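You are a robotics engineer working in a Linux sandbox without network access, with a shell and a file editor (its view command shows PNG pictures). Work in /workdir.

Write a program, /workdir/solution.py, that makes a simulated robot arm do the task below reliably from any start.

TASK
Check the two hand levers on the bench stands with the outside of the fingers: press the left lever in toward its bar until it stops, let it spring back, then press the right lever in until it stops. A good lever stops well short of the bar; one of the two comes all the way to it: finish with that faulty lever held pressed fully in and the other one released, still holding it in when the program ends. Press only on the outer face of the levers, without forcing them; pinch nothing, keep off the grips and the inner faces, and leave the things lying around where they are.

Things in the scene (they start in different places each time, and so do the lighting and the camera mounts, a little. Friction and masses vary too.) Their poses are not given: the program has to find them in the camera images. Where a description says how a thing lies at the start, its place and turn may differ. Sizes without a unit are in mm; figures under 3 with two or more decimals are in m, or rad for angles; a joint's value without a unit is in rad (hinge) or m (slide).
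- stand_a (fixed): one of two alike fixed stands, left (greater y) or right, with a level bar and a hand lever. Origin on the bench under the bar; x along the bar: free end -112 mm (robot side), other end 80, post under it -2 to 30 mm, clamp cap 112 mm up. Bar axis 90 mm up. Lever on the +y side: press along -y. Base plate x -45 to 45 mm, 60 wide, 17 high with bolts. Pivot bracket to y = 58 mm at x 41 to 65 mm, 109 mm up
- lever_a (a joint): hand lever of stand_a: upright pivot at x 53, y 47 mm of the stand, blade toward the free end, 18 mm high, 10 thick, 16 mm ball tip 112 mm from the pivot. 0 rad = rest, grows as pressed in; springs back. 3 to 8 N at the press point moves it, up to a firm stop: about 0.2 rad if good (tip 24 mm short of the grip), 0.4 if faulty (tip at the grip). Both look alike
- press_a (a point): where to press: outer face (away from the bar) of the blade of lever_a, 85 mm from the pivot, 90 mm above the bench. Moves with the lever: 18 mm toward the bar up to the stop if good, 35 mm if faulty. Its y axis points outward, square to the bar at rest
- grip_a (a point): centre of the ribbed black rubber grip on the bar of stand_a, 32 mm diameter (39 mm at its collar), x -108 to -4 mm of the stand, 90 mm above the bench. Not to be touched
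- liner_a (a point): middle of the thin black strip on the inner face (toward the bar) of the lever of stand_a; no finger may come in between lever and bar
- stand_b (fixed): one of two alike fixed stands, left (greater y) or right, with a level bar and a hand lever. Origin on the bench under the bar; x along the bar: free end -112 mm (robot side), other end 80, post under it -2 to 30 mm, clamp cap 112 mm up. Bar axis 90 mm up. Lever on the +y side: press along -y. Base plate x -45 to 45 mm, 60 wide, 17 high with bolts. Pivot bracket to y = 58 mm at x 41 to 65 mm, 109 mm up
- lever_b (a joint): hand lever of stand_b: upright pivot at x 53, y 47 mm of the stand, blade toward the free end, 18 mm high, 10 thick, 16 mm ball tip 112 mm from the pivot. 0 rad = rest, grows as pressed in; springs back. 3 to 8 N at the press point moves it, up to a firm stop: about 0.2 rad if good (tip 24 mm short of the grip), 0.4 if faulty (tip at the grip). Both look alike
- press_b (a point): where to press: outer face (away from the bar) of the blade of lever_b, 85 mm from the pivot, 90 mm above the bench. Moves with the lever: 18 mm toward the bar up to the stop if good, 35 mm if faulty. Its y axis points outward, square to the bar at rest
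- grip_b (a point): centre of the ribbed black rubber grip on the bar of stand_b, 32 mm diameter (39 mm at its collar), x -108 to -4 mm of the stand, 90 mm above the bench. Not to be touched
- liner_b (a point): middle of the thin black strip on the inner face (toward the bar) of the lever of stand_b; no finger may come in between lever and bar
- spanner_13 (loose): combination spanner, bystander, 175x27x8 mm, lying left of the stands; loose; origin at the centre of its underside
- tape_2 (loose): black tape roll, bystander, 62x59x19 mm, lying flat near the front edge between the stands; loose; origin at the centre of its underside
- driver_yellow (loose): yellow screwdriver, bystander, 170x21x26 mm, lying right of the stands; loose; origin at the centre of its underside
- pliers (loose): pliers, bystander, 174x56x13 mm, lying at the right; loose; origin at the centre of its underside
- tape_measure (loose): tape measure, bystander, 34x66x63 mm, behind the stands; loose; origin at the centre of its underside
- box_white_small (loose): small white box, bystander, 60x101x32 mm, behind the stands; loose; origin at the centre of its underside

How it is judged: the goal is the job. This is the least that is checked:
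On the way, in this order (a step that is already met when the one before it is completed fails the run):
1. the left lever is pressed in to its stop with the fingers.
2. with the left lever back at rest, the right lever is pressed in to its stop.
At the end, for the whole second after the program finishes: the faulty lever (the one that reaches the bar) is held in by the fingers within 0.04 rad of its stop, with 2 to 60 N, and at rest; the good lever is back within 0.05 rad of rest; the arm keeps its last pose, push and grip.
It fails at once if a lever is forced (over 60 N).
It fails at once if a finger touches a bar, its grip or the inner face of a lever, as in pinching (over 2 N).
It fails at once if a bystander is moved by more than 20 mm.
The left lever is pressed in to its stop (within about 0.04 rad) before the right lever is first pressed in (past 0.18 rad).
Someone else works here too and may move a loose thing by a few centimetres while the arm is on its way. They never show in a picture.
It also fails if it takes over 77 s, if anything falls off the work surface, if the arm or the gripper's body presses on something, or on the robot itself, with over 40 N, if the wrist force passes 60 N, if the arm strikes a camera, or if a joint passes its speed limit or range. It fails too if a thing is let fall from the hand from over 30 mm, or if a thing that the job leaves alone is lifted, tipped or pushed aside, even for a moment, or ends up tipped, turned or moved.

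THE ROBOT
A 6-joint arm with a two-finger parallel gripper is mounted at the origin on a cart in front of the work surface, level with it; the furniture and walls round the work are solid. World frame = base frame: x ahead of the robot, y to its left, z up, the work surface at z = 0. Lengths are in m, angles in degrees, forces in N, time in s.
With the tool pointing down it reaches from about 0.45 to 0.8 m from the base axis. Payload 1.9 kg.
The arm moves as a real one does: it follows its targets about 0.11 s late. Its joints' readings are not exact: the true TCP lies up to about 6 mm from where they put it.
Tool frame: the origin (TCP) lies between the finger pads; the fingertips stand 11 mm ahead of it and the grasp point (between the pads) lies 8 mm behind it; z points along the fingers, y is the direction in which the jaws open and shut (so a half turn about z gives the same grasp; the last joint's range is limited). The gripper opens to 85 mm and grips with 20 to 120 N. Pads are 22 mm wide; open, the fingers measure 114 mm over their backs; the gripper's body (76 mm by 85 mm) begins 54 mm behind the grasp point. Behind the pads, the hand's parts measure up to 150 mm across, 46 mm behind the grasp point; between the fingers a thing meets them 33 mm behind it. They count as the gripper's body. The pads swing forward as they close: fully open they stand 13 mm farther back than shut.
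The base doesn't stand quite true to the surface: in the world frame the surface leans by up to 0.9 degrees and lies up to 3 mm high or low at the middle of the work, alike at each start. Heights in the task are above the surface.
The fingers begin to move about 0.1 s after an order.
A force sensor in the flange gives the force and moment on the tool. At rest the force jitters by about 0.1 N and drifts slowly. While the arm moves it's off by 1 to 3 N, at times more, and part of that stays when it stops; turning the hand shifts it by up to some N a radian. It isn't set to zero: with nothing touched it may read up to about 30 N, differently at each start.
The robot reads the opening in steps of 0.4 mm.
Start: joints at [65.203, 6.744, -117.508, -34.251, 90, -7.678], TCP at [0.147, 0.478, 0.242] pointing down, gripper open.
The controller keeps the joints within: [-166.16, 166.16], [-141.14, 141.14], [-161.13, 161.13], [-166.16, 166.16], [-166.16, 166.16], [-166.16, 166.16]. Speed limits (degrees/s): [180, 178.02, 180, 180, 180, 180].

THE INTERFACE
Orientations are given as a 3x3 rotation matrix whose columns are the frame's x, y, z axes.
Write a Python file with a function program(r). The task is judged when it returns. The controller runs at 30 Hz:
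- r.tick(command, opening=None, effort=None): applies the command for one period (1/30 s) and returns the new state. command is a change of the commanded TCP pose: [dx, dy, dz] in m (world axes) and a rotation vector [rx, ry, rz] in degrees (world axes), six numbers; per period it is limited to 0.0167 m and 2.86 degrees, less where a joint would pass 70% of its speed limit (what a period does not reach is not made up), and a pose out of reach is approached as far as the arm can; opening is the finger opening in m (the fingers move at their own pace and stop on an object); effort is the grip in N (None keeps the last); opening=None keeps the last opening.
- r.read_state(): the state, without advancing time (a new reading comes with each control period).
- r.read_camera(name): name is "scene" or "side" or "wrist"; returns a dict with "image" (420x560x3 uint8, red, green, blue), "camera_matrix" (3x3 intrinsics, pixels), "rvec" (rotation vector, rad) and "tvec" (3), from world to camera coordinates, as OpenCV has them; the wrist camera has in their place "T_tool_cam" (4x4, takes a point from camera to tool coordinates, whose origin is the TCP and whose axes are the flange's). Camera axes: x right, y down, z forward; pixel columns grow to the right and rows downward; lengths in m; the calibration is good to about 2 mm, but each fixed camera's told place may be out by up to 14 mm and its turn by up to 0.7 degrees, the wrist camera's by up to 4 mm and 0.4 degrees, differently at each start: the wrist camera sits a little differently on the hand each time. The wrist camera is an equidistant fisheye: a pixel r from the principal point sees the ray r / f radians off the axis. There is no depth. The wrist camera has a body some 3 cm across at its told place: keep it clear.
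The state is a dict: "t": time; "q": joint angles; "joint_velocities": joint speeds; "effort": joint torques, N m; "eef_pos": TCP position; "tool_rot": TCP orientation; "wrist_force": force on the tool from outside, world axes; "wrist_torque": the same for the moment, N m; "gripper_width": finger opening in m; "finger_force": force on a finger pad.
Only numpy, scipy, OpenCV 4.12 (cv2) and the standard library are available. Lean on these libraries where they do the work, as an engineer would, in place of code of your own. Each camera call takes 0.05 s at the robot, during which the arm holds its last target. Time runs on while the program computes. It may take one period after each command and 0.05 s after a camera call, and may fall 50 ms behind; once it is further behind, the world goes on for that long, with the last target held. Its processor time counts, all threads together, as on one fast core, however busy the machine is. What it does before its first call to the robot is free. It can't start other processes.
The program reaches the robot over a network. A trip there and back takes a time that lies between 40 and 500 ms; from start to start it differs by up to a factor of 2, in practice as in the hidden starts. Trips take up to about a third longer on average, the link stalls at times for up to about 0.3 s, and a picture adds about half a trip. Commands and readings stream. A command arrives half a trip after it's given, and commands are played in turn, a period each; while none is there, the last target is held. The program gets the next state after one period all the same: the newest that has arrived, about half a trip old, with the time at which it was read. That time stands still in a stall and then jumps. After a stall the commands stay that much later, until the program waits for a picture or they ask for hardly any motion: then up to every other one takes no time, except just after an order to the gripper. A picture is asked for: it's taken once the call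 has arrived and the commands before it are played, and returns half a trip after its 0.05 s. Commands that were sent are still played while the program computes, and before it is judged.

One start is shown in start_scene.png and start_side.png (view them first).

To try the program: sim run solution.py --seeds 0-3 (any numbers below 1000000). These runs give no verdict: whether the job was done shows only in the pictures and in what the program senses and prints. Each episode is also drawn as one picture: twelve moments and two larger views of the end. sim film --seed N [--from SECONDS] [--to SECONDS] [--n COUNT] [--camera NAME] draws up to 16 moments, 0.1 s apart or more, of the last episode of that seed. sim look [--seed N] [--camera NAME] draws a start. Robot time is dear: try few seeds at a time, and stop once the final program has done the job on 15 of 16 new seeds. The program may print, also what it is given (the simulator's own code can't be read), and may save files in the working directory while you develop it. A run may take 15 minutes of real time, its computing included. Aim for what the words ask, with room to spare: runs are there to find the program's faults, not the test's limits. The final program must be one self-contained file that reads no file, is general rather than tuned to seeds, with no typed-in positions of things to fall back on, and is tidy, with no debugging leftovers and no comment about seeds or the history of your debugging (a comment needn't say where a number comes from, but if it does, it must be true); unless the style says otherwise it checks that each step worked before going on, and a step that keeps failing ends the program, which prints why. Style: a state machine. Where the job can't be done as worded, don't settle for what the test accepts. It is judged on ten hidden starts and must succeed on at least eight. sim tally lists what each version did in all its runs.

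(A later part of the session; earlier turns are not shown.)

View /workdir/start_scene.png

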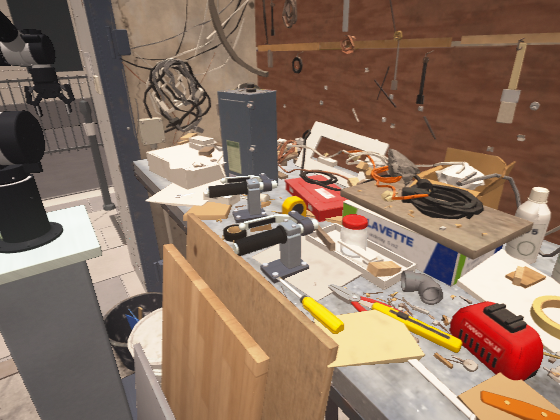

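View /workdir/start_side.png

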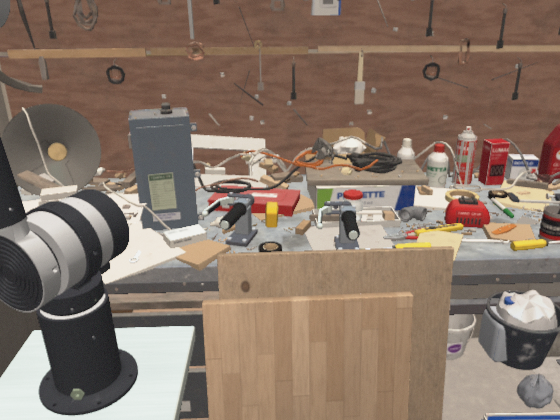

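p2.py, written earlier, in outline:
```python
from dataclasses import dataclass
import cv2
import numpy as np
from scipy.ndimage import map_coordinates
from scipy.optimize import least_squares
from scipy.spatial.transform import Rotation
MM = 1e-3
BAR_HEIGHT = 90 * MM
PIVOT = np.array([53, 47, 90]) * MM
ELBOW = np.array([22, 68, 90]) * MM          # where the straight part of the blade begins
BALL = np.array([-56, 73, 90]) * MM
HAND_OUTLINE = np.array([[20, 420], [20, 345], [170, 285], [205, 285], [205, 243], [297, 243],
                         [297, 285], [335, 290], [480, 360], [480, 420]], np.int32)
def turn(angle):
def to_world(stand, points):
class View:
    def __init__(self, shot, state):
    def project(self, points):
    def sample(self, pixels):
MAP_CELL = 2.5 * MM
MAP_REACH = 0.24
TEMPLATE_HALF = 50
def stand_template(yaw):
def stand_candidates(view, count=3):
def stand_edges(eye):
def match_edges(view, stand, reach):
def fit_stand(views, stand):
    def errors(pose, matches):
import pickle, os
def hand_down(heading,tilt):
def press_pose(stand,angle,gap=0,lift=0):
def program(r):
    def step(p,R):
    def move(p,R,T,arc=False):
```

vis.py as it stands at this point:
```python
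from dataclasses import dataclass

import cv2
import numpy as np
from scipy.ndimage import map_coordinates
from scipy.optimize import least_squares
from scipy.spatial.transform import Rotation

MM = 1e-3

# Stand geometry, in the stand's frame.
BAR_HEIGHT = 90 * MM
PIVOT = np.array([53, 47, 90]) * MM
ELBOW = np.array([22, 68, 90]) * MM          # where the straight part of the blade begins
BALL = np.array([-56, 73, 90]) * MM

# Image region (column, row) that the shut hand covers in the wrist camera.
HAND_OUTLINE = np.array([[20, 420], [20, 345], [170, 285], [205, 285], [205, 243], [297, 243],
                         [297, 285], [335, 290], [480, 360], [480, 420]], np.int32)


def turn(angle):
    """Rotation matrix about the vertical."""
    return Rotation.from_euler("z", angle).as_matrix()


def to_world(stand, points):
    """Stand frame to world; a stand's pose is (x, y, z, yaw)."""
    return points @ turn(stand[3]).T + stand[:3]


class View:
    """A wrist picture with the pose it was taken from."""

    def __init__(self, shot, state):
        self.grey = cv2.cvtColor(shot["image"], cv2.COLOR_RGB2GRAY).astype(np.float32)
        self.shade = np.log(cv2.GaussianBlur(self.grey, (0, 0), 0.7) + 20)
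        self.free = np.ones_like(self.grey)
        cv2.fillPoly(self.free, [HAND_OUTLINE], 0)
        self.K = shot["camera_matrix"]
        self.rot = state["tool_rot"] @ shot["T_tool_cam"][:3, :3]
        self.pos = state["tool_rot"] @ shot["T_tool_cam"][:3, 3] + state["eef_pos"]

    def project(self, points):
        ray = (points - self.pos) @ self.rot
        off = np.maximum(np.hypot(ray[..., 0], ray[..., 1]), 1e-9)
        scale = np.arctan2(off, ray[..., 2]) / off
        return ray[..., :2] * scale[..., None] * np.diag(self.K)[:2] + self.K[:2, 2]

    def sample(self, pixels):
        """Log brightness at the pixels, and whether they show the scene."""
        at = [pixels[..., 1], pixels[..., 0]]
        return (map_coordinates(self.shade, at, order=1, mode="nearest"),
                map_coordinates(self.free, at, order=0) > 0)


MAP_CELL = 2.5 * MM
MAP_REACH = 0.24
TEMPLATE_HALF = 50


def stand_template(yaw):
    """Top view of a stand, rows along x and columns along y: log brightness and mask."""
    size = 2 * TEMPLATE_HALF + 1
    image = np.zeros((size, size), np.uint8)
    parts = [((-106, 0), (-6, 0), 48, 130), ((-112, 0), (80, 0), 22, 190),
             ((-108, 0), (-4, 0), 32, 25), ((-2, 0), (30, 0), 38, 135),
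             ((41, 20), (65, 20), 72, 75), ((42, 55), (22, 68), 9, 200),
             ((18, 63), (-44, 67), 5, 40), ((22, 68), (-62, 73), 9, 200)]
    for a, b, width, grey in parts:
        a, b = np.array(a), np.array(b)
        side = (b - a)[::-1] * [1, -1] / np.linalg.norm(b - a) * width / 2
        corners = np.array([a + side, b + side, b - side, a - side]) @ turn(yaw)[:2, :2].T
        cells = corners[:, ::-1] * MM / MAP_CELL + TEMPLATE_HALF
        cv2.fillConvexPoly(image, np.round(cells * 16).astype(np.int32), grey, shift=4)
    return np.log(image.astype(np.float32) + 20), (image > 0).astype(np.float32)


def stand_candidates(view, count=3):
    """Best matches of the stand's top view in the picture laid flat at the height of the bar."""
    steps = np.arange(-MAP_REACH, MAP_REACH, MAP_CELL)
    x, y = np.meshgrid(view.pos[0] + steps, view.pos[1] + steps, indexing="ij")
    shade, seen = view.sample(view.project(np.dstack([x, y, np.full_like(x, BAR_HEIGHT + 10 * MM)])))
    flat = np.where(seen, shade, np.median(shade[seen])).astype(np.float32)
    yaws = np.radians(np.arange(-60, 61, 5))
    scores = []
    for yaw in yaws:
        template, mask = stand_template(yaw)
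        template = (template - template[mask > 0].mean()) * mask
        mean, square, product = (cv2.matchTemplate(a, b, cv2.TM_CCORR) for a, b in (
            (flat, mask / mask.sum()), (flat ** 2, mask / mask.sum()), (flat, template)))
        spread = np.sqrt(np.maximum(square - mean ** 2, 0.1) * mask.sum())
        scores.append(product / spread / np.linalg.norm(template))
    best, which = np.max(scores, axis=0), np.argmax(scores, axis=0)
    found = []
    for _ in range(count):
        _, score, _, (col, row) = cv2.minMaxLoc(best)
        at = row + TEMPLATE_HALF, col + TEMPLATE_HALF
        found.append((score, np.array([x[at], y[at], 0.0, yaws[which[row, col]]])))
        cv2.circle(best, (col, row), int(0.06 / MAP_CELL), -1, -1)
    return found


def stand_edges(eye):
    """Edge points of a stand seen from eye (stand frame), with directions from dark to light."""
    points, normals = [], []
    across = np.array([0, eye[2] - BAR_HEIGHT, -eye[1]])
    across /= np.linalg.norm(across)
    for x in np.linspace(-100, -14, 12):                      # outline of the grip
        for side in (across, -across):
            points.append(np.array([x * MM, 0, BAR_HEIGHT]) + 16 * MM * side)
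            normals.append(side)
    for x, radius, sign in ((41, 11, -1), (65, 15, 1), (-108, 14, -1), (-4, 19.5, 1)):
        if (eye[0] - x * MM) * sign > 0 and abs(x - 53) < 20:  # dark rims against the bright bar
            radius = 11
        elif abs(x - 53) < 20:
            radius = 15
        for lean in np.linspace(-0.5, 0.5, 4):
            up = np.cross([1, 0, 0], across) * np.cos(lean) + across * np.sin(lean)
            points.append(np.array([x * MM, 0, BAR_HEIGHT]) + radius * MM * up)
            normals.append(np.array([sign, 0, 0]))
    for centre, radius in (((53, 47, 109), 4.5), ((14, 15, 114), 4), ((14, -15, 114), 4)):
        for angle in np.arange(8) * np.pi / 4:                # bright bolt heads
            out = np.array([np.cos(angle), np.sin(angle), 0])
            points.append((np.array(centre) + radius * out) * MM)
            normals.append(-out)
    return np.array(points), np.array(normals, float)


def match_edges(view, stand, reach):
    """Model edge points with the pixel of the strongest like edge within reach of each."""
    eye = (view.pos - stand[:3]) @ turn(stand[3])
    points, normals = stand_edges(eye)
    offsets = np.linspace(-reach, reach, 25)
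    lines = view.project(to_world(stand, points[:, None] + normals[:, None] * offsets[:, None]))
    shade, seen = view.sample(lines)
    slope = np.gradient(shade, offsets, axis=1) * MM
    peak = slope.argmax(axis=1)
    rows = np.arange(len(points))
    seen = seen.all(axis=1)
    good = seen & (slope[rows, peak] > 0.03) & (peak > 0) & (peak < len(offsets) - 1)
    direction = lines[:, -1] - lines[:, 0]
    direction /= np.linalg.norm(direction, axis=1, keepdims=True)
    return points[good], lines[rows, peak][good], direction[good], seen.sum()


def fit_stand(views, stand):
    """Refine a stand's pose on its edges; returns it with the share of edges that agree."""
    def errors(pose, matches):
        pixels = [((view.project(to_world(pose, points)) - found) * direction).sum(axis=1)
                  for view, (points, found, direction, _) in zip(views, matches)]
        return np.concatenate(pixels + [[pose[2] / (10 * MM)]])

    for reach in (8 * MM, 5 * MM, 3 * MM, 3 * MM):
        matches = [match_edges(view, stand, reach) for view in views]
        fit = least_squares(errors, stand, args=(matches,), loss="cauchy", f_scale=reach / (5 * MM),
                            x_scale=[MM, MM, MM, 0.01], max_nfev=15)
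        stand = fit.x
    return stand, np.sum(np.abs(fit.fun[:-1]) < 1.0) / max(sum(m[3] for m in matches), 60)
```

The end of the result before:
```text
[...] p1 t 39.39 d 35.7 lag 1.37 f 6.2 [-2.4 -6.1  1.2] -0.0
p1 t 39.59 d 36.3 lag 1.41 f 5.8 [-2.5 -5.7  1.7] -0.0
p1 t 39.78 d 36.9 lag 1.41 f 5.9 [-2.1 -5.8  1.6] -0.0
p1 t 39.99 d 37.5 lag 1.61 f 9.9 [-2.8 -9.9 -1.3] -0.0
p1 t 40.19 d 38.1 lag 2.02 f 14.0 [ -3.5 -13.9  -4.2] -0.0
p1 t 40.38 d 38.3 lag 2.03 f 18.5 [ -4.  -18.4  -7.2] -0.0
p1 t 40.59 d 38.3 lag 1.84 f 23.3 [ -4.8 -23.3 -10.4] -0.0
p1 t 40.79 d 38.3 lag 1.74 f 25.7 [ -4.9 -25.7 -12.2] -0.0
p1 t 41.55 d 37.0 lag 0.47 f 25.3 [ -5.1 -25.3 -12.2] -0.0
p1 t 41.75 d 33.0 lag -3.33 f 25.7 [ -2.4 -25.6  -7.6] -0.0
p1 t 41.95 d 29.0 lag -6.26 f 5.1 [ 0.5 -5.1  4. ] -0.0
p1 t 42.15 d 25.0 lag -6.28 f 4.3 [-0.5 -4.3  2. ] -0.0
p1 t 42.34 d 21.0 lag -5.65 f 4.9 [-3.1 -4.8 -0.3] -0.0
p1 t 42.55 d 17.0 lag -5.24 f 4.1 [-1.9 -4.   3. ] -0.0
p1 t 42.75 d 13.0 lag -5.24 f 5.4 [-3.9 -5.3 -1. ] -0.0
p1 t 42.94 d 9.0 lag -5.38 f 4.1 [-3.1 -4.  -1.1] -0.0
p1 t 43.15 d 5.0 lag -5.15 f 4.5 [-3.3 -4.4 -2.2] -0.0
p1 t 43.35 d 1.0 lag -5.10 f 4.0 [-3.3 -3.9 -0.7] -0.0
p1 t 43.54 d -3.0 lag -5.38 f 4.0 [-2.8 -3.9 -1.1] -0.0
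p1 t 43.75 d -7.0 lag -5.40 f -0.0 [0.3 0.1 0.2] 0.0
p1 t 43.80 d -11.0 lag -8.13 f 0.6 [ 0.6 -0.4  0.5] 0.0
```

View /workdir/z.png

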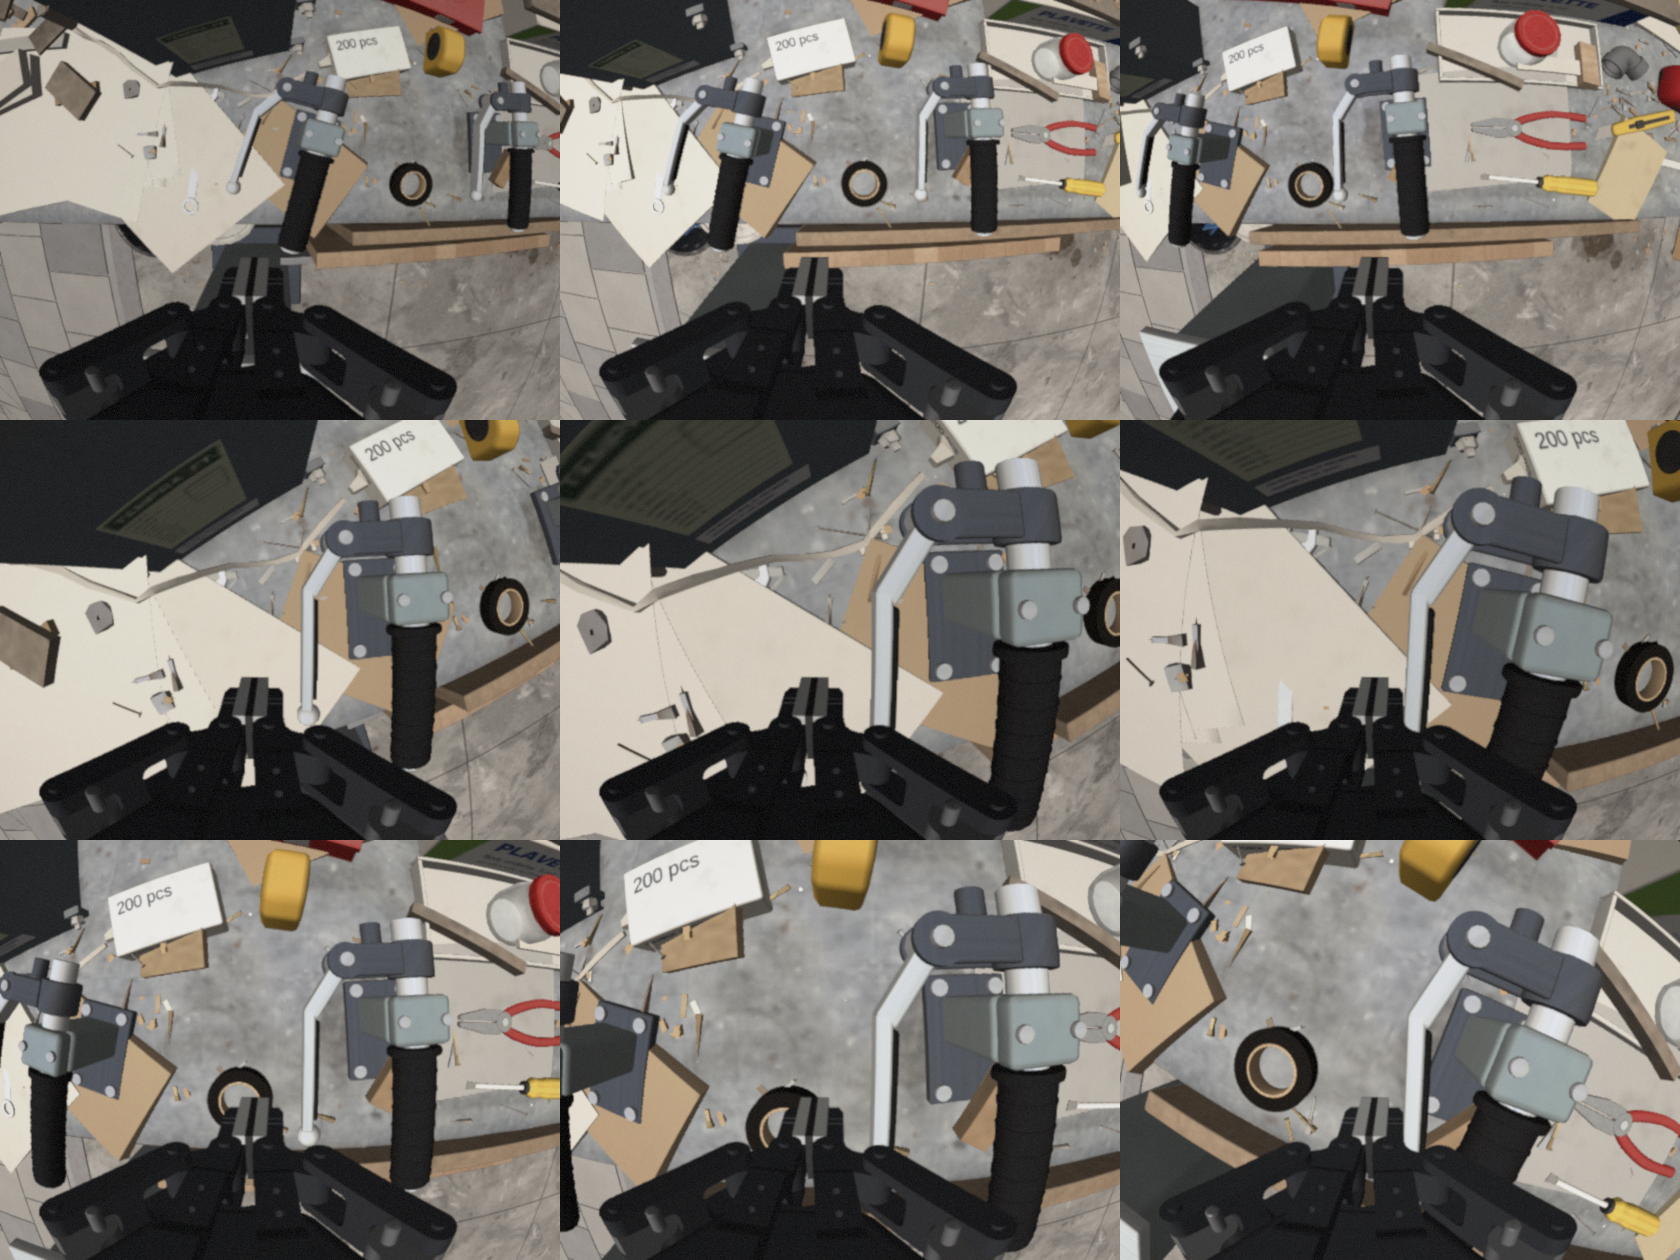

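```bash
cd /workdir; cat > t4.py <<'E'
from p2 import *
d=pickle.load(open('d/s2_0.pkl','rb'));V=[View(c,c['s']) for c in d['shots']]
# plane sweep for the label of the box
best=[]
for x0 in np.arange(.58,.65,.002):
  for sl in np.arange(-.4,0,.02):
    y,z=np.meshgrid(np.linspace(-.07,0.0,40),np.linspace(.05,.12,40));P=np.dstack([x0+sl*(y+.05),y,z])
    a=[V[i].sample(V[i].project(P))[0].ravel() for i in (0,3,1,4)]
    best.append((np.corrcoef(a).mean(),x0,sl))
print(sorted(best)[-3:])
# kinematics
L=d['log'][::10]+pickle.load(open('d/s1_0.pkl','rb'))['log'][::10]
A=[];b=[]
for l in L:
    q=np.radians(l['q']);Rz=turn(q[0]).T;p=Rz@l['eef_pos'];z=Rz@l['tool_rot'][:,2]
    f=lambda a:[[np.sin(a),np.cos(a)],[0,0],[np.cos(a),-np.sin(a)]]
    A.append(np.c_[np.eye(3),f(q[1]),f(q[1]-q[2]),f(q[1]-q[2]+q[3]),z]);b.append(p)
x,res,_,_=np.linalg.lstsq(np.vstack(A),np.hstack(b),rcond=None);print(x.round(4),res)
E
python3 t4.py; sim film --seed 2 --from 19 --to 41 --n 2 --camera scene
```

View /workdir/pics/film_3_2.png

```text
[(np.float64(0.9705922493194972), np.float64(0.61), np.float64(-0.019999999999999685)), (np.float64(0.9707374825671437), np.float64(0.61), np.float64(-0.05999999999999972)), (np.float64(0.9709053569912856), np.float64(0.61), np.float64(-0.0399999999999997))]
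[-0.      0.0668  0.2636  0.357   0.      0.2901 -0.      0.2138  0.
  0.2126] [6.11768366e-30]
picture: /workdir/pics/part_0_2.png
```

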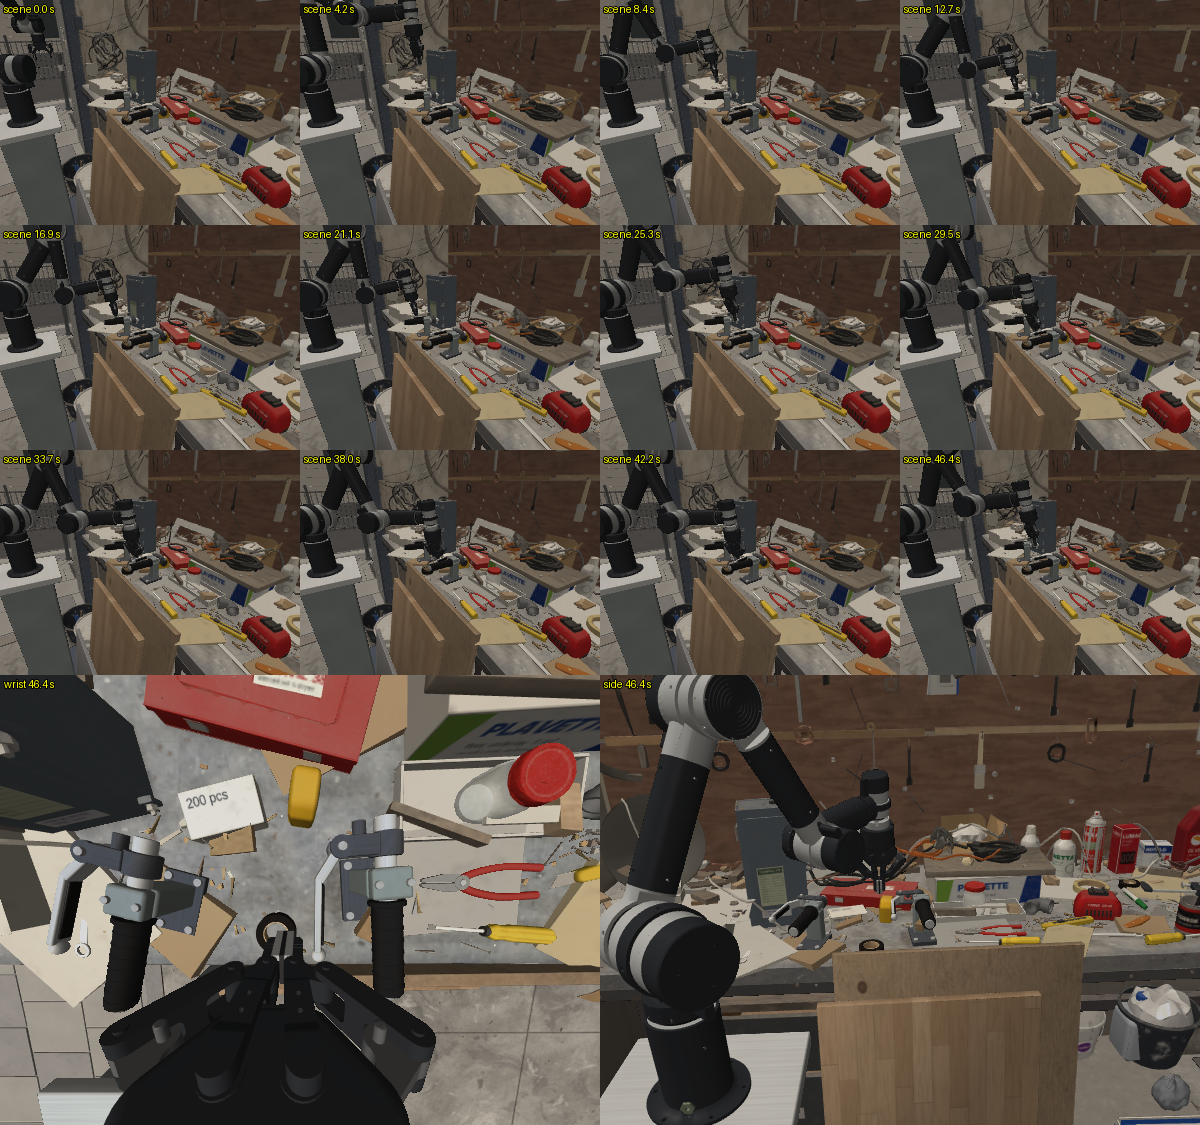

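```bash
cd /workdir; cat > solution.py <<'E'
"""Check two hand levers with the back of a shut finger and hold the faulty one in.

The wrist camera finds both stands. For each lever, left first, the hand comes down
outside the blade and swings about the lever's pivot until the wrist force shows the stop.
The camera then reads the lever's angle, which tells a good lever from the faulty one.

Units are m, rad, N and s. A stand's pose is (x, y, z, yaw) in the world frame.
"""
from collections import Counter
from dataclasses import dataclass
from enum import Enum, auto

import cv2
import numpy as np
from scipy.ndimage import map_coordinates
from scipy.optimize import least_squares
from scipy.spatial.transform import Rotation

MM = 1e-3
PERIOD = 1 / 30

# Stand and lever at rest, in the stand's frame.
BAR_HEIGHT = 90 * MM
PIVOT = np.array([53, 47, 90]) * MM
PRESS_POINT = np.array([-27, 78, 90]) * MM
PRESS_RADIUS = 85 * MM
BLADE_HEADING = np.radians(-5)
BLADE_INNER_EDGE = np.linspace([14, 68.2, 99], [-38, 72.7, 99], 18) * MM
GOOD_STOP, FAULTY_STOP = 0.21, 0.41
STOP_TOLERANCE = 0.07
REST_TOLERANCE = 0.04

# Hand.
FINGER_BACK = np.array([0, 14, -6]) * MM     # the spot that presses, in the tool frame
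GRIP_EFFORT = 100
HAND_OUTLINE = np.array([[15, 420], [15, 340], [165, 282], [203, 282], [203, 238], [302, 238],
                         [302, 282], [340, 285], [485, 355], [485, 420]], np.int32)  # pixels

# Motion. Travel is the way the finger has gone past the lever's rest position.
SURVEY_STATIONS = [(0.44, -0.13, 0.29), (0.44, -0.36, 0.29), (0.46, -0.25, 0.33),
                   (0.43, -0.45, 0.33), (0.44, -0.03, 0.33)]
SURVEY_LEAN = np.radians(6)
HOVER = 75 * MM
CLEAR_TRAVEL = -12 * MM
FREE_TRAVEL = 12 * MM                        # no lever meets its stop before this
MAX_TRAVEL = 45 * MM
SWING_SPEED, CREEP_SPEED, RELEASE_SPEED = 14 * MM, 2.5 * MM, 25 * MM

# Forces.
BUMP_FORCE = 10
STOP_FORCE = 12
HOLD_FORCE = (12, 24)
STIFFNESS = 8 / MM                           # of the arm against a stop, roughly

# Vision.
MAP_CELL = 2.5 * MM
MAP_REACH = 0.24
TEMPLATE_HALF = 50
MIN_AGREEMENT = 0.4

MAX_ATTEMPTS = 3


class StepFailed(Exception):
    """A step did not have the effect it should have."""


def turn(angle):
    """Rotation matrix about the vertical."""
    return Rotation.from_euler("z", angle).as_matrix()


def to_world(stand, points):
    return points @ turn(stand[3]).T + stand[:3]


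def about_pivot(points, angle):
    """Where points of the lever go, in the stand's frame, when it is pressed in by angle."""
    return (points - PIVOT) @ turn(angle).T + PIVOT


# ---------------------------------------------------------------- vision

class View:
    """A wrist picture with the pose it was taken from."""

    def __init__(self, shot, tool_pos, tool_rot):
        grey = cv2.cvtColor(shot["image"], cv2.COLOR_RGB2GRAY).astype(np.float32)
        self.shade = np.sqrt(cv2.GaussianBlur(grey, (0, 0), 0.7))
        self.free = cv2.fillPoly(np.ones_like(grey), [HAND_OUTLINE], 0)
        self.K = shot["camera_matrix"]
        self.rot = tool_rot @ shot["T_tool_cam"][:3, :3]
        self.pos = tool_rot @ shot["T_tool_cam"][:3, 3] + tool_pos
        self.pos = self.pos - tool_rot[:, 1] * self._finger_offset(tool_pos, tool_rot)

    def _finger_offset(self, tool_pos, tool_rot):
        """Sideways error of the camera's told place, from the dark slit between the shut pads."""
        step = 0.2 * MM
        y, z = np.meshgrid(np.arange(-75, 76) * step, np.linspace(-16, 0, 12) * MM)
        pad_sides = np.dstack([np.full_like(y, 11 * MM), y, z]) @ tool_rot.T + tool_pos
        profile = self.sample(self.project(pad_sides))[0].mean(axis=0)
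        across = np.abs(np.arange(-42, 43)) * step
        pads = ((across > 1.4 * MM) & (across < 6.8 * MM)).astype(np.float32)
        match = cv2.matchTemplate(profile[None], pads[None], cv2.TM_CCOEFF_NORMED)[0]
        return (match.argmax() - len(match) // 2) * step if match.max() > 0.6 else 0.0

    def project(self, points):
        """Pixels of world points in the equidistant fisheye."""
        ray = (points - self.pos) @ self.rot
        off_axis = np.maximum(np.hypot(ray[..., 0], ray[..., 1]), 1e-9)
        scale = np.arctan2(off_axis, ray[..., 2]) / off_axis
        return ray[..., :2] * scale[..., None] * np.diag(self.K)[:2] + self.K[:2, 2]

    def sample(self, pixels):
        """Brightness at the pixels, and whether they show the scene rather than the hand."""
        at = [pixels[..., 1], pixels[..., 0]]
        return (map_coordinates(self.shade, at, order=1, mode="nearest"),
                map_coordinates(self.free, at, order=0) > 0)


def stand_template(yaw):
    """Top view of a stand, rows along x and columns along y: brightness and mask."""
    parts = [  # from (mm), to (mm), width (mm), grey value
        ((-106, 0), (-6, 0), 48, 130),       # what shows beside the grip
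        ((-112, 0), (80, 0), 22, 190),       # bar
        ((-108, 0), (-4, 0), 32, 25),        # grip
        ((-2, 0), (30, 0), 38, 135),         # clamp cap
        ((41, 20), (65, 20), 72, 75),        # pivot bracket
        ((42, 55), (22, 70), 9, 200),        # neck of the lever
        ((18, 66), (-45, 71), 5, 40),        # liner
        ((22, 71), (-65, 78), 7, 200)]       # blade
    image = np.zeros((2 * TEMPLATE_HALF + 1,) * 2, np.uint8)
    for start, end, width, grey in parts:
        a, b = np.array(start), np.array(end)
        side = (b - a)[::-1] * [1, -1] / np.linalg.norm(b - a) * width / 2
        corners = np.array([a + side, b + side, b - side, a - side]) @ turn(yaw)[:2, :2].T
        cells = corners[:, ::-1] * MM / MAP_CELL + TEMPLATE_HALF
        cv2.fillConvexPoly(image, np.round(cells * 16).astype(np.int32), grey, shift=4)
    return np.sqrt(image.astype(np.float32)), (image > 0).astype(np.float32)


def stand_candidates(view, count=3):
    """Poses where the stand's top view best matches the picture laid flat at the bar's top."""
    steps = np.arange(-MAP_REACH, MAP_REACH, MAP_CELL)
    x, y = np.meshgrid(view.pos[0] + steps, view.pos[1] + steps, indexing="ij")
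    plane = np.dstack([x, y, np.full_like(x, BAR_HEIGHT + 10 * MM)])
    shade, seen = view.sample(view.project(plane))
    flat = np.where(seen, shade, np.median(shade[seen])).astype(np.float32)
    yaws = np.radians(np.arange(-50, 51, 5))
    scores = []
    for yaw in yaws:
        template, mask = stand_template(yaw)
        template = (template - template[mask > 0].mean()) * mask
        weights = mask / mask.sum()
        mean = cv2.matchTemplate(flat, weights, cv2.TM_CCORR)
        variance = cv2.matchTemplate(flat ** 2, weights, cv2.TM_CCORR) - mean ** 2
        spread = np.sqrt(np.maximum(variance, 2.0) * mask.sum())  # the floor mutes plain areas
        scores.append(cv2.matchTemplate(flat, template, cv2.TM_CCORR)
                      / spread / np.linalg.norm(template))
    best, best_yaw = np.max(scores, axis=0), yaws[np.argmax(scores, axis=0)]
    poses = []
    for _ in range(count):
        col, row = cv2.minMaxLoc(best)[3]
        centre = row + TEMPLATE_HALF, col + TEMPLATE_HALF
        poses.append(np.array([x[centre], y[centre], 0.0, best_yaw[row, col]]))
        cv2.circle(best, (col, row), int(0.06 / MAP_CELL), -1, -1)
    return poses


def stand_edges(eye):
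    """Edge points of a stand as seen from eye, with their directions from dark to light."""
    along = np.array([1.0, 0, 0])
    across = np.array([0, eye[2] - BAR_HEIGHT, -eye[1]])
    across /= np.linalg.norm(across)
    facing = np.cross(along, across)
    edges = []
    for x in np.linspace(-100, -14, 12):                     # outline of the grip
        edges += [([x, 0, 90] + 15.7 * side, side) for side in (across, -across)]
    rims = [(41, -1, 11 if eye[0] < 41 * MM else 15),        # dark rims against the bright bar
            (65, 1, 11 if eye[0] > 65 * MM else 15), (-108, -1, 14), (-4, 1, 19.5)]
    for x, sign, radius in rims:
        for angle in np.linspace(-0.5, 0.5, 4):
            out = facing * np.cos(angle) + across * np.sin(angle)
            edges.append(([x, 0, 90] + radius * out, sign * along))
    for centre, radius in (([53, 47, 109], 4.5), ([14, 15, 114], 4), ([14, -15, 114], 4)):
        for angle in np.arange(8) * np.pi / 4:               # bright bolt heads
            out = np.array([np.cos(angle), np.sin(angle), 0])
            edges.append((centre + radius * out, -out))
    points, normals = map(np.array, zip(*edges))
    return points * MM, normals


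def match_edges(view, stand, reach):
    """Pair the stand's edge points with the strongest like edge within reach in the picture.

    Returns the points, their pixels, the search directions and how many points were in sight.
    """
    points, normals = stand_edges((view.pos - stand[:3]) @ turn(stand[3]))
    offsets = np.linspace(-reach, reach, 25)
    lines = view.project(to_world(stand, points[:, None] + normals[:, None] * offsets[:, None]))
    shade, seen = view.sample(lines)
    seen = seen.all(axis=1)
    slope = np.gradient(shade, offsets, axis=1) * MM
    peak = slope.argmax(axis=1)
    good = seen & (slope.max(axis=1) > 0.15) & (peak > 0) & (peak < len(offsets) - 1)
    direction = lines[:, -1] - lines[:, 0]
    direction /= np.linalg.norm(direction, axis=1, keepdims=True)
    return points[good], lines[good, peak[good]], direction[good], seen.sum()


def fit_stand(view, stand):
    """Refine a stand's pose on its edges; returns it with the share of edges that agree."""
    def errors(pose, points, pixels, direction):
        miss = ((view.project(to_world(pose, points)) - pixels) * direction).sum(axis=1)
        return np.append(miss, pose[2] / (10 * MM))          # it stands on the bench

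    for reach in (8 * MM, 5 * MM, 3 * MM, 3 * MM):
        *matches, in_sight = match_edges(view, stand, reach)
        fit = least_squares(errors, stand, args=matches, loss="cauchy", f_scale=reach / (5 * MM),
                            x_scale=[MM, MM, MM, 0.01], max_nfev=15)
        stand = fit.x
    millimetre = view.K[0, 0] * MM / (view.pos[2] - BAR_HEIGHT)
    return stand, np.sum(np.abs(fit.fun[:-1]) < millimetre) / max(in_sight, 50)


def distinct_stands(fits):
    """The best well-fitting pose at each place, left first."""
    stands = []
    for pose, agreement in sorted(fits, key=lambda fit: -fit[1]):
        if agreement >= MIN_AGREEMENT and all(np.linalg.norm(pose[:2] - other[:2]) > 0.1
                                              for other in stands):
            stands.append(pose)
    return sorted(stands[:2], key=lambda pose: -pose[1])


def read_lever(view, stand):
    """Refit the stand in a close view; returns its pose and the angle of its lever."""
    pose, agreement = fit_stand(view, stand)
    if agreement < MIN_AGREEMENT or np.linalg.norm(pose[:3] - stand[:3]) > 15 * MM:
        raise StepFailed("the stand is not recognised in the close view")
    angles = np.arange(-0.1, 0.52, 0.004)
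    sides = BLADE_INNER_EDGE + np.array([[[0, 1, 0]], [[0, -1, 0]]]) * MM
    points = np.array([about_pivot(sides, angle) for angle in angles])
    shade, seen = view.sample(view.project(to_world(pose, points)))
    drop = (shade[:, 0] - shade[:, 1]) * seen.all(axis=1)    # bright blade against black liner
    contrast = np.sort(drop, axis=1)[:, 3:-3].mean(axis=1)
    if contrast.max() < 1.0:
        raise StepFailed("the lever is not recognised in the close view")
    return pose, angles[contrast.argmax()]


# ---------------------------------------------------------------- motion

def hand_down(heading, lean):
    """Tool pointing down, camera toward heading, the wrist leaning back by lean."""
    return Rotation.from_euler("ZYX", [heading, -lean, np.pi]).as_matrix()


def press_pose(stand, travel, lift=0.0):
    """Tool pose with the back of a finger flat on the blade, or short of it if travel < 0."""
    # Leaning keeps the wrist camera out of the clutter at the back of the bench;
    # near the front the arm would fold up too tightly for it.
    lean = np.interp(to_world(stand, PRESS_POINT)[0], [0.44, 0.53], np.radians([0, 20]))
    rot = hand_down(BLADE_HEADING, lean)
    tcp = PRESS_POINT - rot @ FINGER_BACK + rot[:, 1] * min(travel, 0) + [0, 0, lift]
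    angle = max(travel, 0) / PRESS_RADIUS
    return to_world(stand, about_pivot(tcp, angle)), turn(stand[3] + angle) @ rot


class Arm:
    """Keeps the commanded pose and streams it to the robot, with the fingers shut."""

    def __init__(self, robot):
        self.robot = robot
        self.state = robot.read_state()
        self.pos, self.rot = self.state["eef_pos"], self.state["tool_rot"]
        self.stale_ticks = 0

    def step(self, pos, rot):
        spin = Rotation.from_matrix(rot @ self.rot.T).as_rotvec(degrees=True)
        state = self.robot.tick(np.r_[pos - self.pos, spin], opening=0.0, effort=GRIP_EFFORT)
        self.stale_ticks = 0 if state["t"] > self.state["t"] else self.stale_ticks + 1
        self.pos, self.rot, self.state = pos, rot, state

    def hold(self, ticks=1):
        for _ in range(ticks):
            self.step(self.pos, self.rot)

    def move(self, pos, rot, round_base=False):
        """Move smoothly in a straight line, or in an arc round the base."""
        start, start_rot, end = self.pos, self.rot, np.asarray(pos)
        spin = Rotation.from_matrix(rot @ start_rot.T).as_rotvec()
        seconds = 0.6 + max(np.linalg.norm(end - start) / 0.3, np.linalg.norm(spin) / 0.9)
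        swing = np.arctan2(end[1], end[0]) - np.arctan2(start[1], start[0]) if round_base else 0.0
        end = turn(-swing) @ end
        for phase in np.linspace(0, np.pi, int(seconds / PERIOD) + 1)[1:]:
            part = (1 - np.cos(phase)) / 2
            self.step(turn(swing * part) @ (start + (end - start) * part),
                      Rotation.from_rotvec(spin * part).as_matrix() @ start_rot)

    def readings(self, count=4):
        """Hold still and collect that many new states."""
        states = []
        for _ in range(90):
            self.hold()
            if not self.stale_ticks:
                states.append(self.state)
            if len(states) == count:
                return states
        raise StepFailed("no readings arrive from the robot")

    def arrive(self):
        """Wait until the readings show the arm at its target; returns the force there."""
        for _ in range(75):
            if np.linalg.norm(self.state["eef_pos"] - self.pos) < 2.5 * MM:
                return np.mean([s["wrist_force"] for s in self.readings(5)], axis=0)
            self.hold()
        raise StepFailed("the arm does not reach its target")

    def look(self):
        """Come to rest and take a wrist picture; returns it with the force at that time."""
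        self.hold(10)
        shot = self.robot.read_camera("wrist")
        self.hold()
        states = self.readings()
        pos, force = (np.mean([s[key] for s in states[1:]], axis=0)
                      for key in ("eef_pos", "wrist_force"))
        rot = Rotation.from_matrix([s["tool_rot"] for s in states[1:]]).mean().as_matrix()
        return View(shot, pos, rot), force


# ---------------------------------------------------------------- the job

class State(Enum):
    SURVEY = auto()      # find both stands
    APPROACH = auto()    # hover beside the lever and sight it closely
    LOWER = auto()       # come down outside the blade
    PRESS = auto()       # push until the stop is felt
    GAUGE = auto()       # settle the push and read the angle of the stop
    RELEASE = auto()     # let the lever go and see it back at rest
    DONE = auto()
    FAILED = auto()


@dataclass
class Lever:
    name: str
    stand: np.ndarray
    stop: float | None = None    # angle of its stop, once gauged

    @property
    def faulty(self):
        return self.stop is not None and self.stop > (GOOD_STOP + FAULTY_STOP) / 2


class LeverCheck:
    """The state machine: each state's method does its step, checks it and names the next."""

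    def __init__(self, robot):
        self.arm = Arm(robot)
        self.stations = iter(SURVEY_STATIONS)
        self.fits = []
        self.left = self.right = self.lever = None
        self.travel = None       # None while the hand is above the levers
        self.force_zero = np.zeros(3)

    def run(self):
        steps = {State.SURVEY: self.survey, State.APPROACH: self.approach,
                 State.LOWER: self.lower, State.PRESS: self.press,
                 State.GAUGE: self.gauge, State.RELEASE: self.release}
        failures = Counter()
        state = State.SURVEY
        while state in steps:
            try:
                state = steps[state]()
            except StepFailed as why:
                self.report(f"{state.name} failed: {why}")
                self.withdraw()
                failures[state] += 1
                if failures[state] >= MAX_ATTEMPTS:
                    self.report(f"giving up, {state.name} keeps failing: {why}")
                    state = State.FAILED
                elif state not in (State.SURVEY, State.RELEASE):
                    state = State.APPROACH

    def survey(self):
        station = next(self.stations, None)
        if station is None:
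            self.report("giving up, two stands were not found on the bench")
            return State.FAILED
        self.arm.move(station, hand_down(0, SURVEY_LEAN), round_base=True)
        view, _ = self.arm.look()
        if self.arm.state["gripper_width"] > 3 * MM:
            raise StepFailed("the fingers are not shut")
        self.fits += [fit_stand(view, pose) for pose in stand_candidates(view)]
        stands = distinct_stands(self.fits)
        if len(stands) < 2:
            return State.SURVEY
        self.left, self.right = Lever("left", stands[0]), Lever("right", stands[1])
        self.lever = self.left
        return State.APPROACH

    def approach(self):
        lever = self.lever
        self.arm.move(*press_pose(lever.stand, CLEAR_TRAVEL, HOVER))
        view, self.force_zero = self.arm.look()
        lever.stand, angle = read_lever(view, lever.stand)
        if abs(angle) > REST_TOLERANCE:
            raise StepFailed(f"the {lever.name} lever is not at rest ({angle:.2f} rad)")
        x, y, _, yaw = lever.stand
        self.report(f"{lever.name} stand at x {x:.3f}, y {y:.3f}, turned {np.degrees(yaw):.0f} deg")
        return State.LOWER

    def lower(self):
        self.travel = CLEAR_TRAVEL
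        self.arm.move(*press_pose(self.lever.stand, self.travel))
        force = self.arm.arrive()
        if np.linalg.norm(force - self.force_zero) > BUMP_FORCE:
            raise StepFailed("the fingers met something on the way down")
        self.force_zero = force
        return State.PRESS

    def press(self):
        known = self.lever.stop
        free = FREE_TRAVEL if known is None else known * PRESS_RADIUS - 5 * MM
        # Readings come late, so wherever a stop may be the finger only creeps.
        while self.push(self.arm.state["wrist_force"]) < STOP_FORCE:
            if np.linalg.norm(self.arm.state["wrist_force"] - self.force_zero) > 2 * STOP_FORCE:
                raise StepFailed("the hand met something other than the blade's outer face")
            if self.travel >= MAX_TRAVEL:
                raise StepFailed(f"no stop was felt on the {self.lever.name} lever")
            if self.arm.stale_ticks > 1:
                self.arm.readings(1)
            else:
                speed = SWING_SPEED if self.travel < free else CREEP_SPEED
                self.set_travel(self.travel + speed * PERIOD)
        return State.GAUGE

    def gauge(self):
        lever = self.lever
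        view, push = self.settle_push()
        _, angle = read_lever(view, lever.stand)
        if min(abs(angle - GOOD_STOP), abs(angle - FAULTY_STOP)) > STOP_TOLERANCE:
            raise StepFailed(f"the {lever.name} lever stands at {angle:.2f} rad, not at a stop")
        if abs(angle * PRESS_RADIUS - self.travel) > 10 * MM:
            raise StepFailed(f"the {lever.name} lever's angle does not match the finger's travel")
        lever.stop = angle
        self.report(f"{lever.name} lever stops at {angle:.2f} rad under {push:.0f} N: "
                    f"{'faulty' if lever.faulty else 'good'}")
        if self.right.stop is None:
            return State.RELEASE
        if self.left.faulty == self.right.faulty:
            self.withdraw()
            self.report("giving up, both levers stop alike")
            return State.FAILED
        if not lever.faulty:
            return State.RELEASE
        self.report(f"done, holding the faulty {lever.name} lever in")
        return State.DONE

    def release(self):
        lever = self.lever
        self.withdraw()
        view, _ = self.arm.look()
        _, angle = read_lever(view, lever.stand)
        if abs(angle) > REST_TOLERANCE:
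            raise StepFailed(f"the {lever.name} lever has not sprung back ({angle:.2f} rad)")
        self.report(f"{lever.name} lever is back at rest ({angle:.2f} rad)")
        self.lever = self.right if lever is self.left else self.left
        return State.APPROACH

    def push(self, force):
        """The part of a wrist force reading with which the finger's back presses the blade."""
        return (self.force_zero - force) @ self.arm.rot[:, 1]

    def settle_push(self):
        """Trim the travel until the push is firm but gentle; returns a view and the push."""
        for _ in range(5):
            view, force = self.arm.look()
            push = self.push(force)
            if HOLD_FORCE[0] <= push <= HOLD_FORCE[1]:
                return view, push
            self.swing_to(self.travel + (np.mean(HOLD_FORCE) - push) / STIFFNESS, CREEP_SPEED * 2)
        raise StepFailed(f"the push on the {self.lever.name} lever does not settle ({push:.0f} N)")

    def set_travel(self, travel):
        self.travel = travel
        self.arm.step(*press_pose(self.lever.stand, travel))

    def swing_to(self, target, speed):
        ticks = int(np.ceil(abs(target - self.travel) / (speed * PERIOD)))
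        for travel in np.linspace(self.travel, target, ticks + 1)[1:]:
            self.set_travel(travel)

    def withdraw(self):
        """Ease the lever back to rest and lift the hand clear, if it is down."""
        if self.travel is not None:
            self.swing_to(CLEAR_TRAVEL, RELEASE_SPEED)
            self.arm.move(*press_pose(self.lever.stand, CLEAR_TRAVEL, HOVER))
            self.travel = None

    def report(self, text):
        print(f"{self.arm.state['t']:5.1f} s  {text}")


def program(r):
    LeverCheck(r).run()
E
cat > t5.py <<'E'
from solution import *
import pickle
d=pickle.load(open('d/s2_0.pkl','rb'));V=[View(c,c['s']['eef_pos'],c['s']['tool_rot']) for c in d['shots']]
for v,c in zip(V,d['shots']): print(((v.pos-c['s']['eef_pos'])@c['s']['tool_rot']-c['T_tool_cam'][:3,3]).round(4),end='')
F=[]
for v in V[:3]:
    f=[fit_stand(v,p) for p in stand_candidates(v)];F+=f;print([(p.round(4).tolist(),round(float(s),2)) for p,s in f])
S=distinct_stands(F)
for i,v in enumerate(V[3:]): print(read_lever(v,S[i//3]),fit_stand(v,S[i//3])[1])
E
python3 t5.py
cat > dev_tail.py <<'E'

import pickle, os
class _Rec:
    def __init__(s,r): s.r=r; s.log=[]; s.shots=[]
    def read_state(s): return s.r.read_state()
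    def read_camera(s,n):
        c=s.r.read_camera(n); s.shots.append((len(s.log),c)); return c
    def tick(s,*a,**k):
        st=s.r.tick(*a,**k); j=s.job
        s.log.append(dict(st,travel=j.travel,push=j.push(st['wrist_force']),cmd=j.arm.pos,zero=j.force_zero,stand=None if j.lever is None else j.lever.stand)); return st
def program(r):
    rec=_Rec(r); rec.job=LeverCheck(rec)
    try: rec.job.run()
    finally:
        for i in range(45): rec.tick(np.zeros(6))
        print('after: push %.1f'%rec.log[-1]['push'],'fits',[round(float(f[1]),2) for f in rec.job.fits])
        pickle.dump(dict(log=rec.log,shots=rec.shots),open('d/r_%.3f_%.3f.pkl'%tuple(rec.job.left.stand[:2] if rec.job.left else np.random.rand(2)),'wb'))
E
```

```text
[ 0.     0.001 -0.   ][0.    0.001 0.   ][0.    0.001 0.   ][ 0. -0.  0.][-0.  0.  0.][-0. -0.  0.][0.     0.0012 0.    ][-0.     0.001 -0.   ][-0.     0.001  0.   ][([0.4941, -0.1316, -0.0011, -0.2494], 0.83), ([0.416, -0.0417, 0.0004, -0.6723], 0.14), ([0.4486, -0.085, -0.0014, 0.83], 0.14)]
[([0.4933, -0.1318, -0.0018, -0.2544], 0.88), ([0.5501, -0.3535, -0.0385, 0.6294], 0.17), ([0.5108, -0.1874, -0.0034, -0.8423], 0.19)]
[([0.5121, -0.3994, -0.0001, 0.09], 0.92), ([0.5756, -0.3993, 0.0181, 0.0423], 0.2), ([0.4501, -0.3791, -0.0031, 0.8086], 0.18)]
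(array([ 0.49420508, -0.13047524, -0.00204601, -0.24658521]), np.float64(-0.007999999999999924)) 0.9285714285714286
(array([ 0.49431199, -0.13038197, -0.00095892, -0.24503404]), np.float64(-0.011999999999999927)) 0.8461538461538461
(array([ 0.49381399, -0.13028324, -0.00131255, -0.25320371]), np.float64(0.2400000000000003)) 0.76
(array([ 0.51306275, -0.39986467, -0.00253625,  0.09454016]), np.float64(-0.00399999999999992)) 0.8928571428571429
(array([ 0.51277248, -0.39940685, -0.00162723,  0.09638701]), np.float64(-0.007999999999999924)) 0.8627450980392157
(array([ 0.51249038, -0.39979485, -0.00245738,  0.08601928]), np.float64(0.4160000000000005)) 0.7
```

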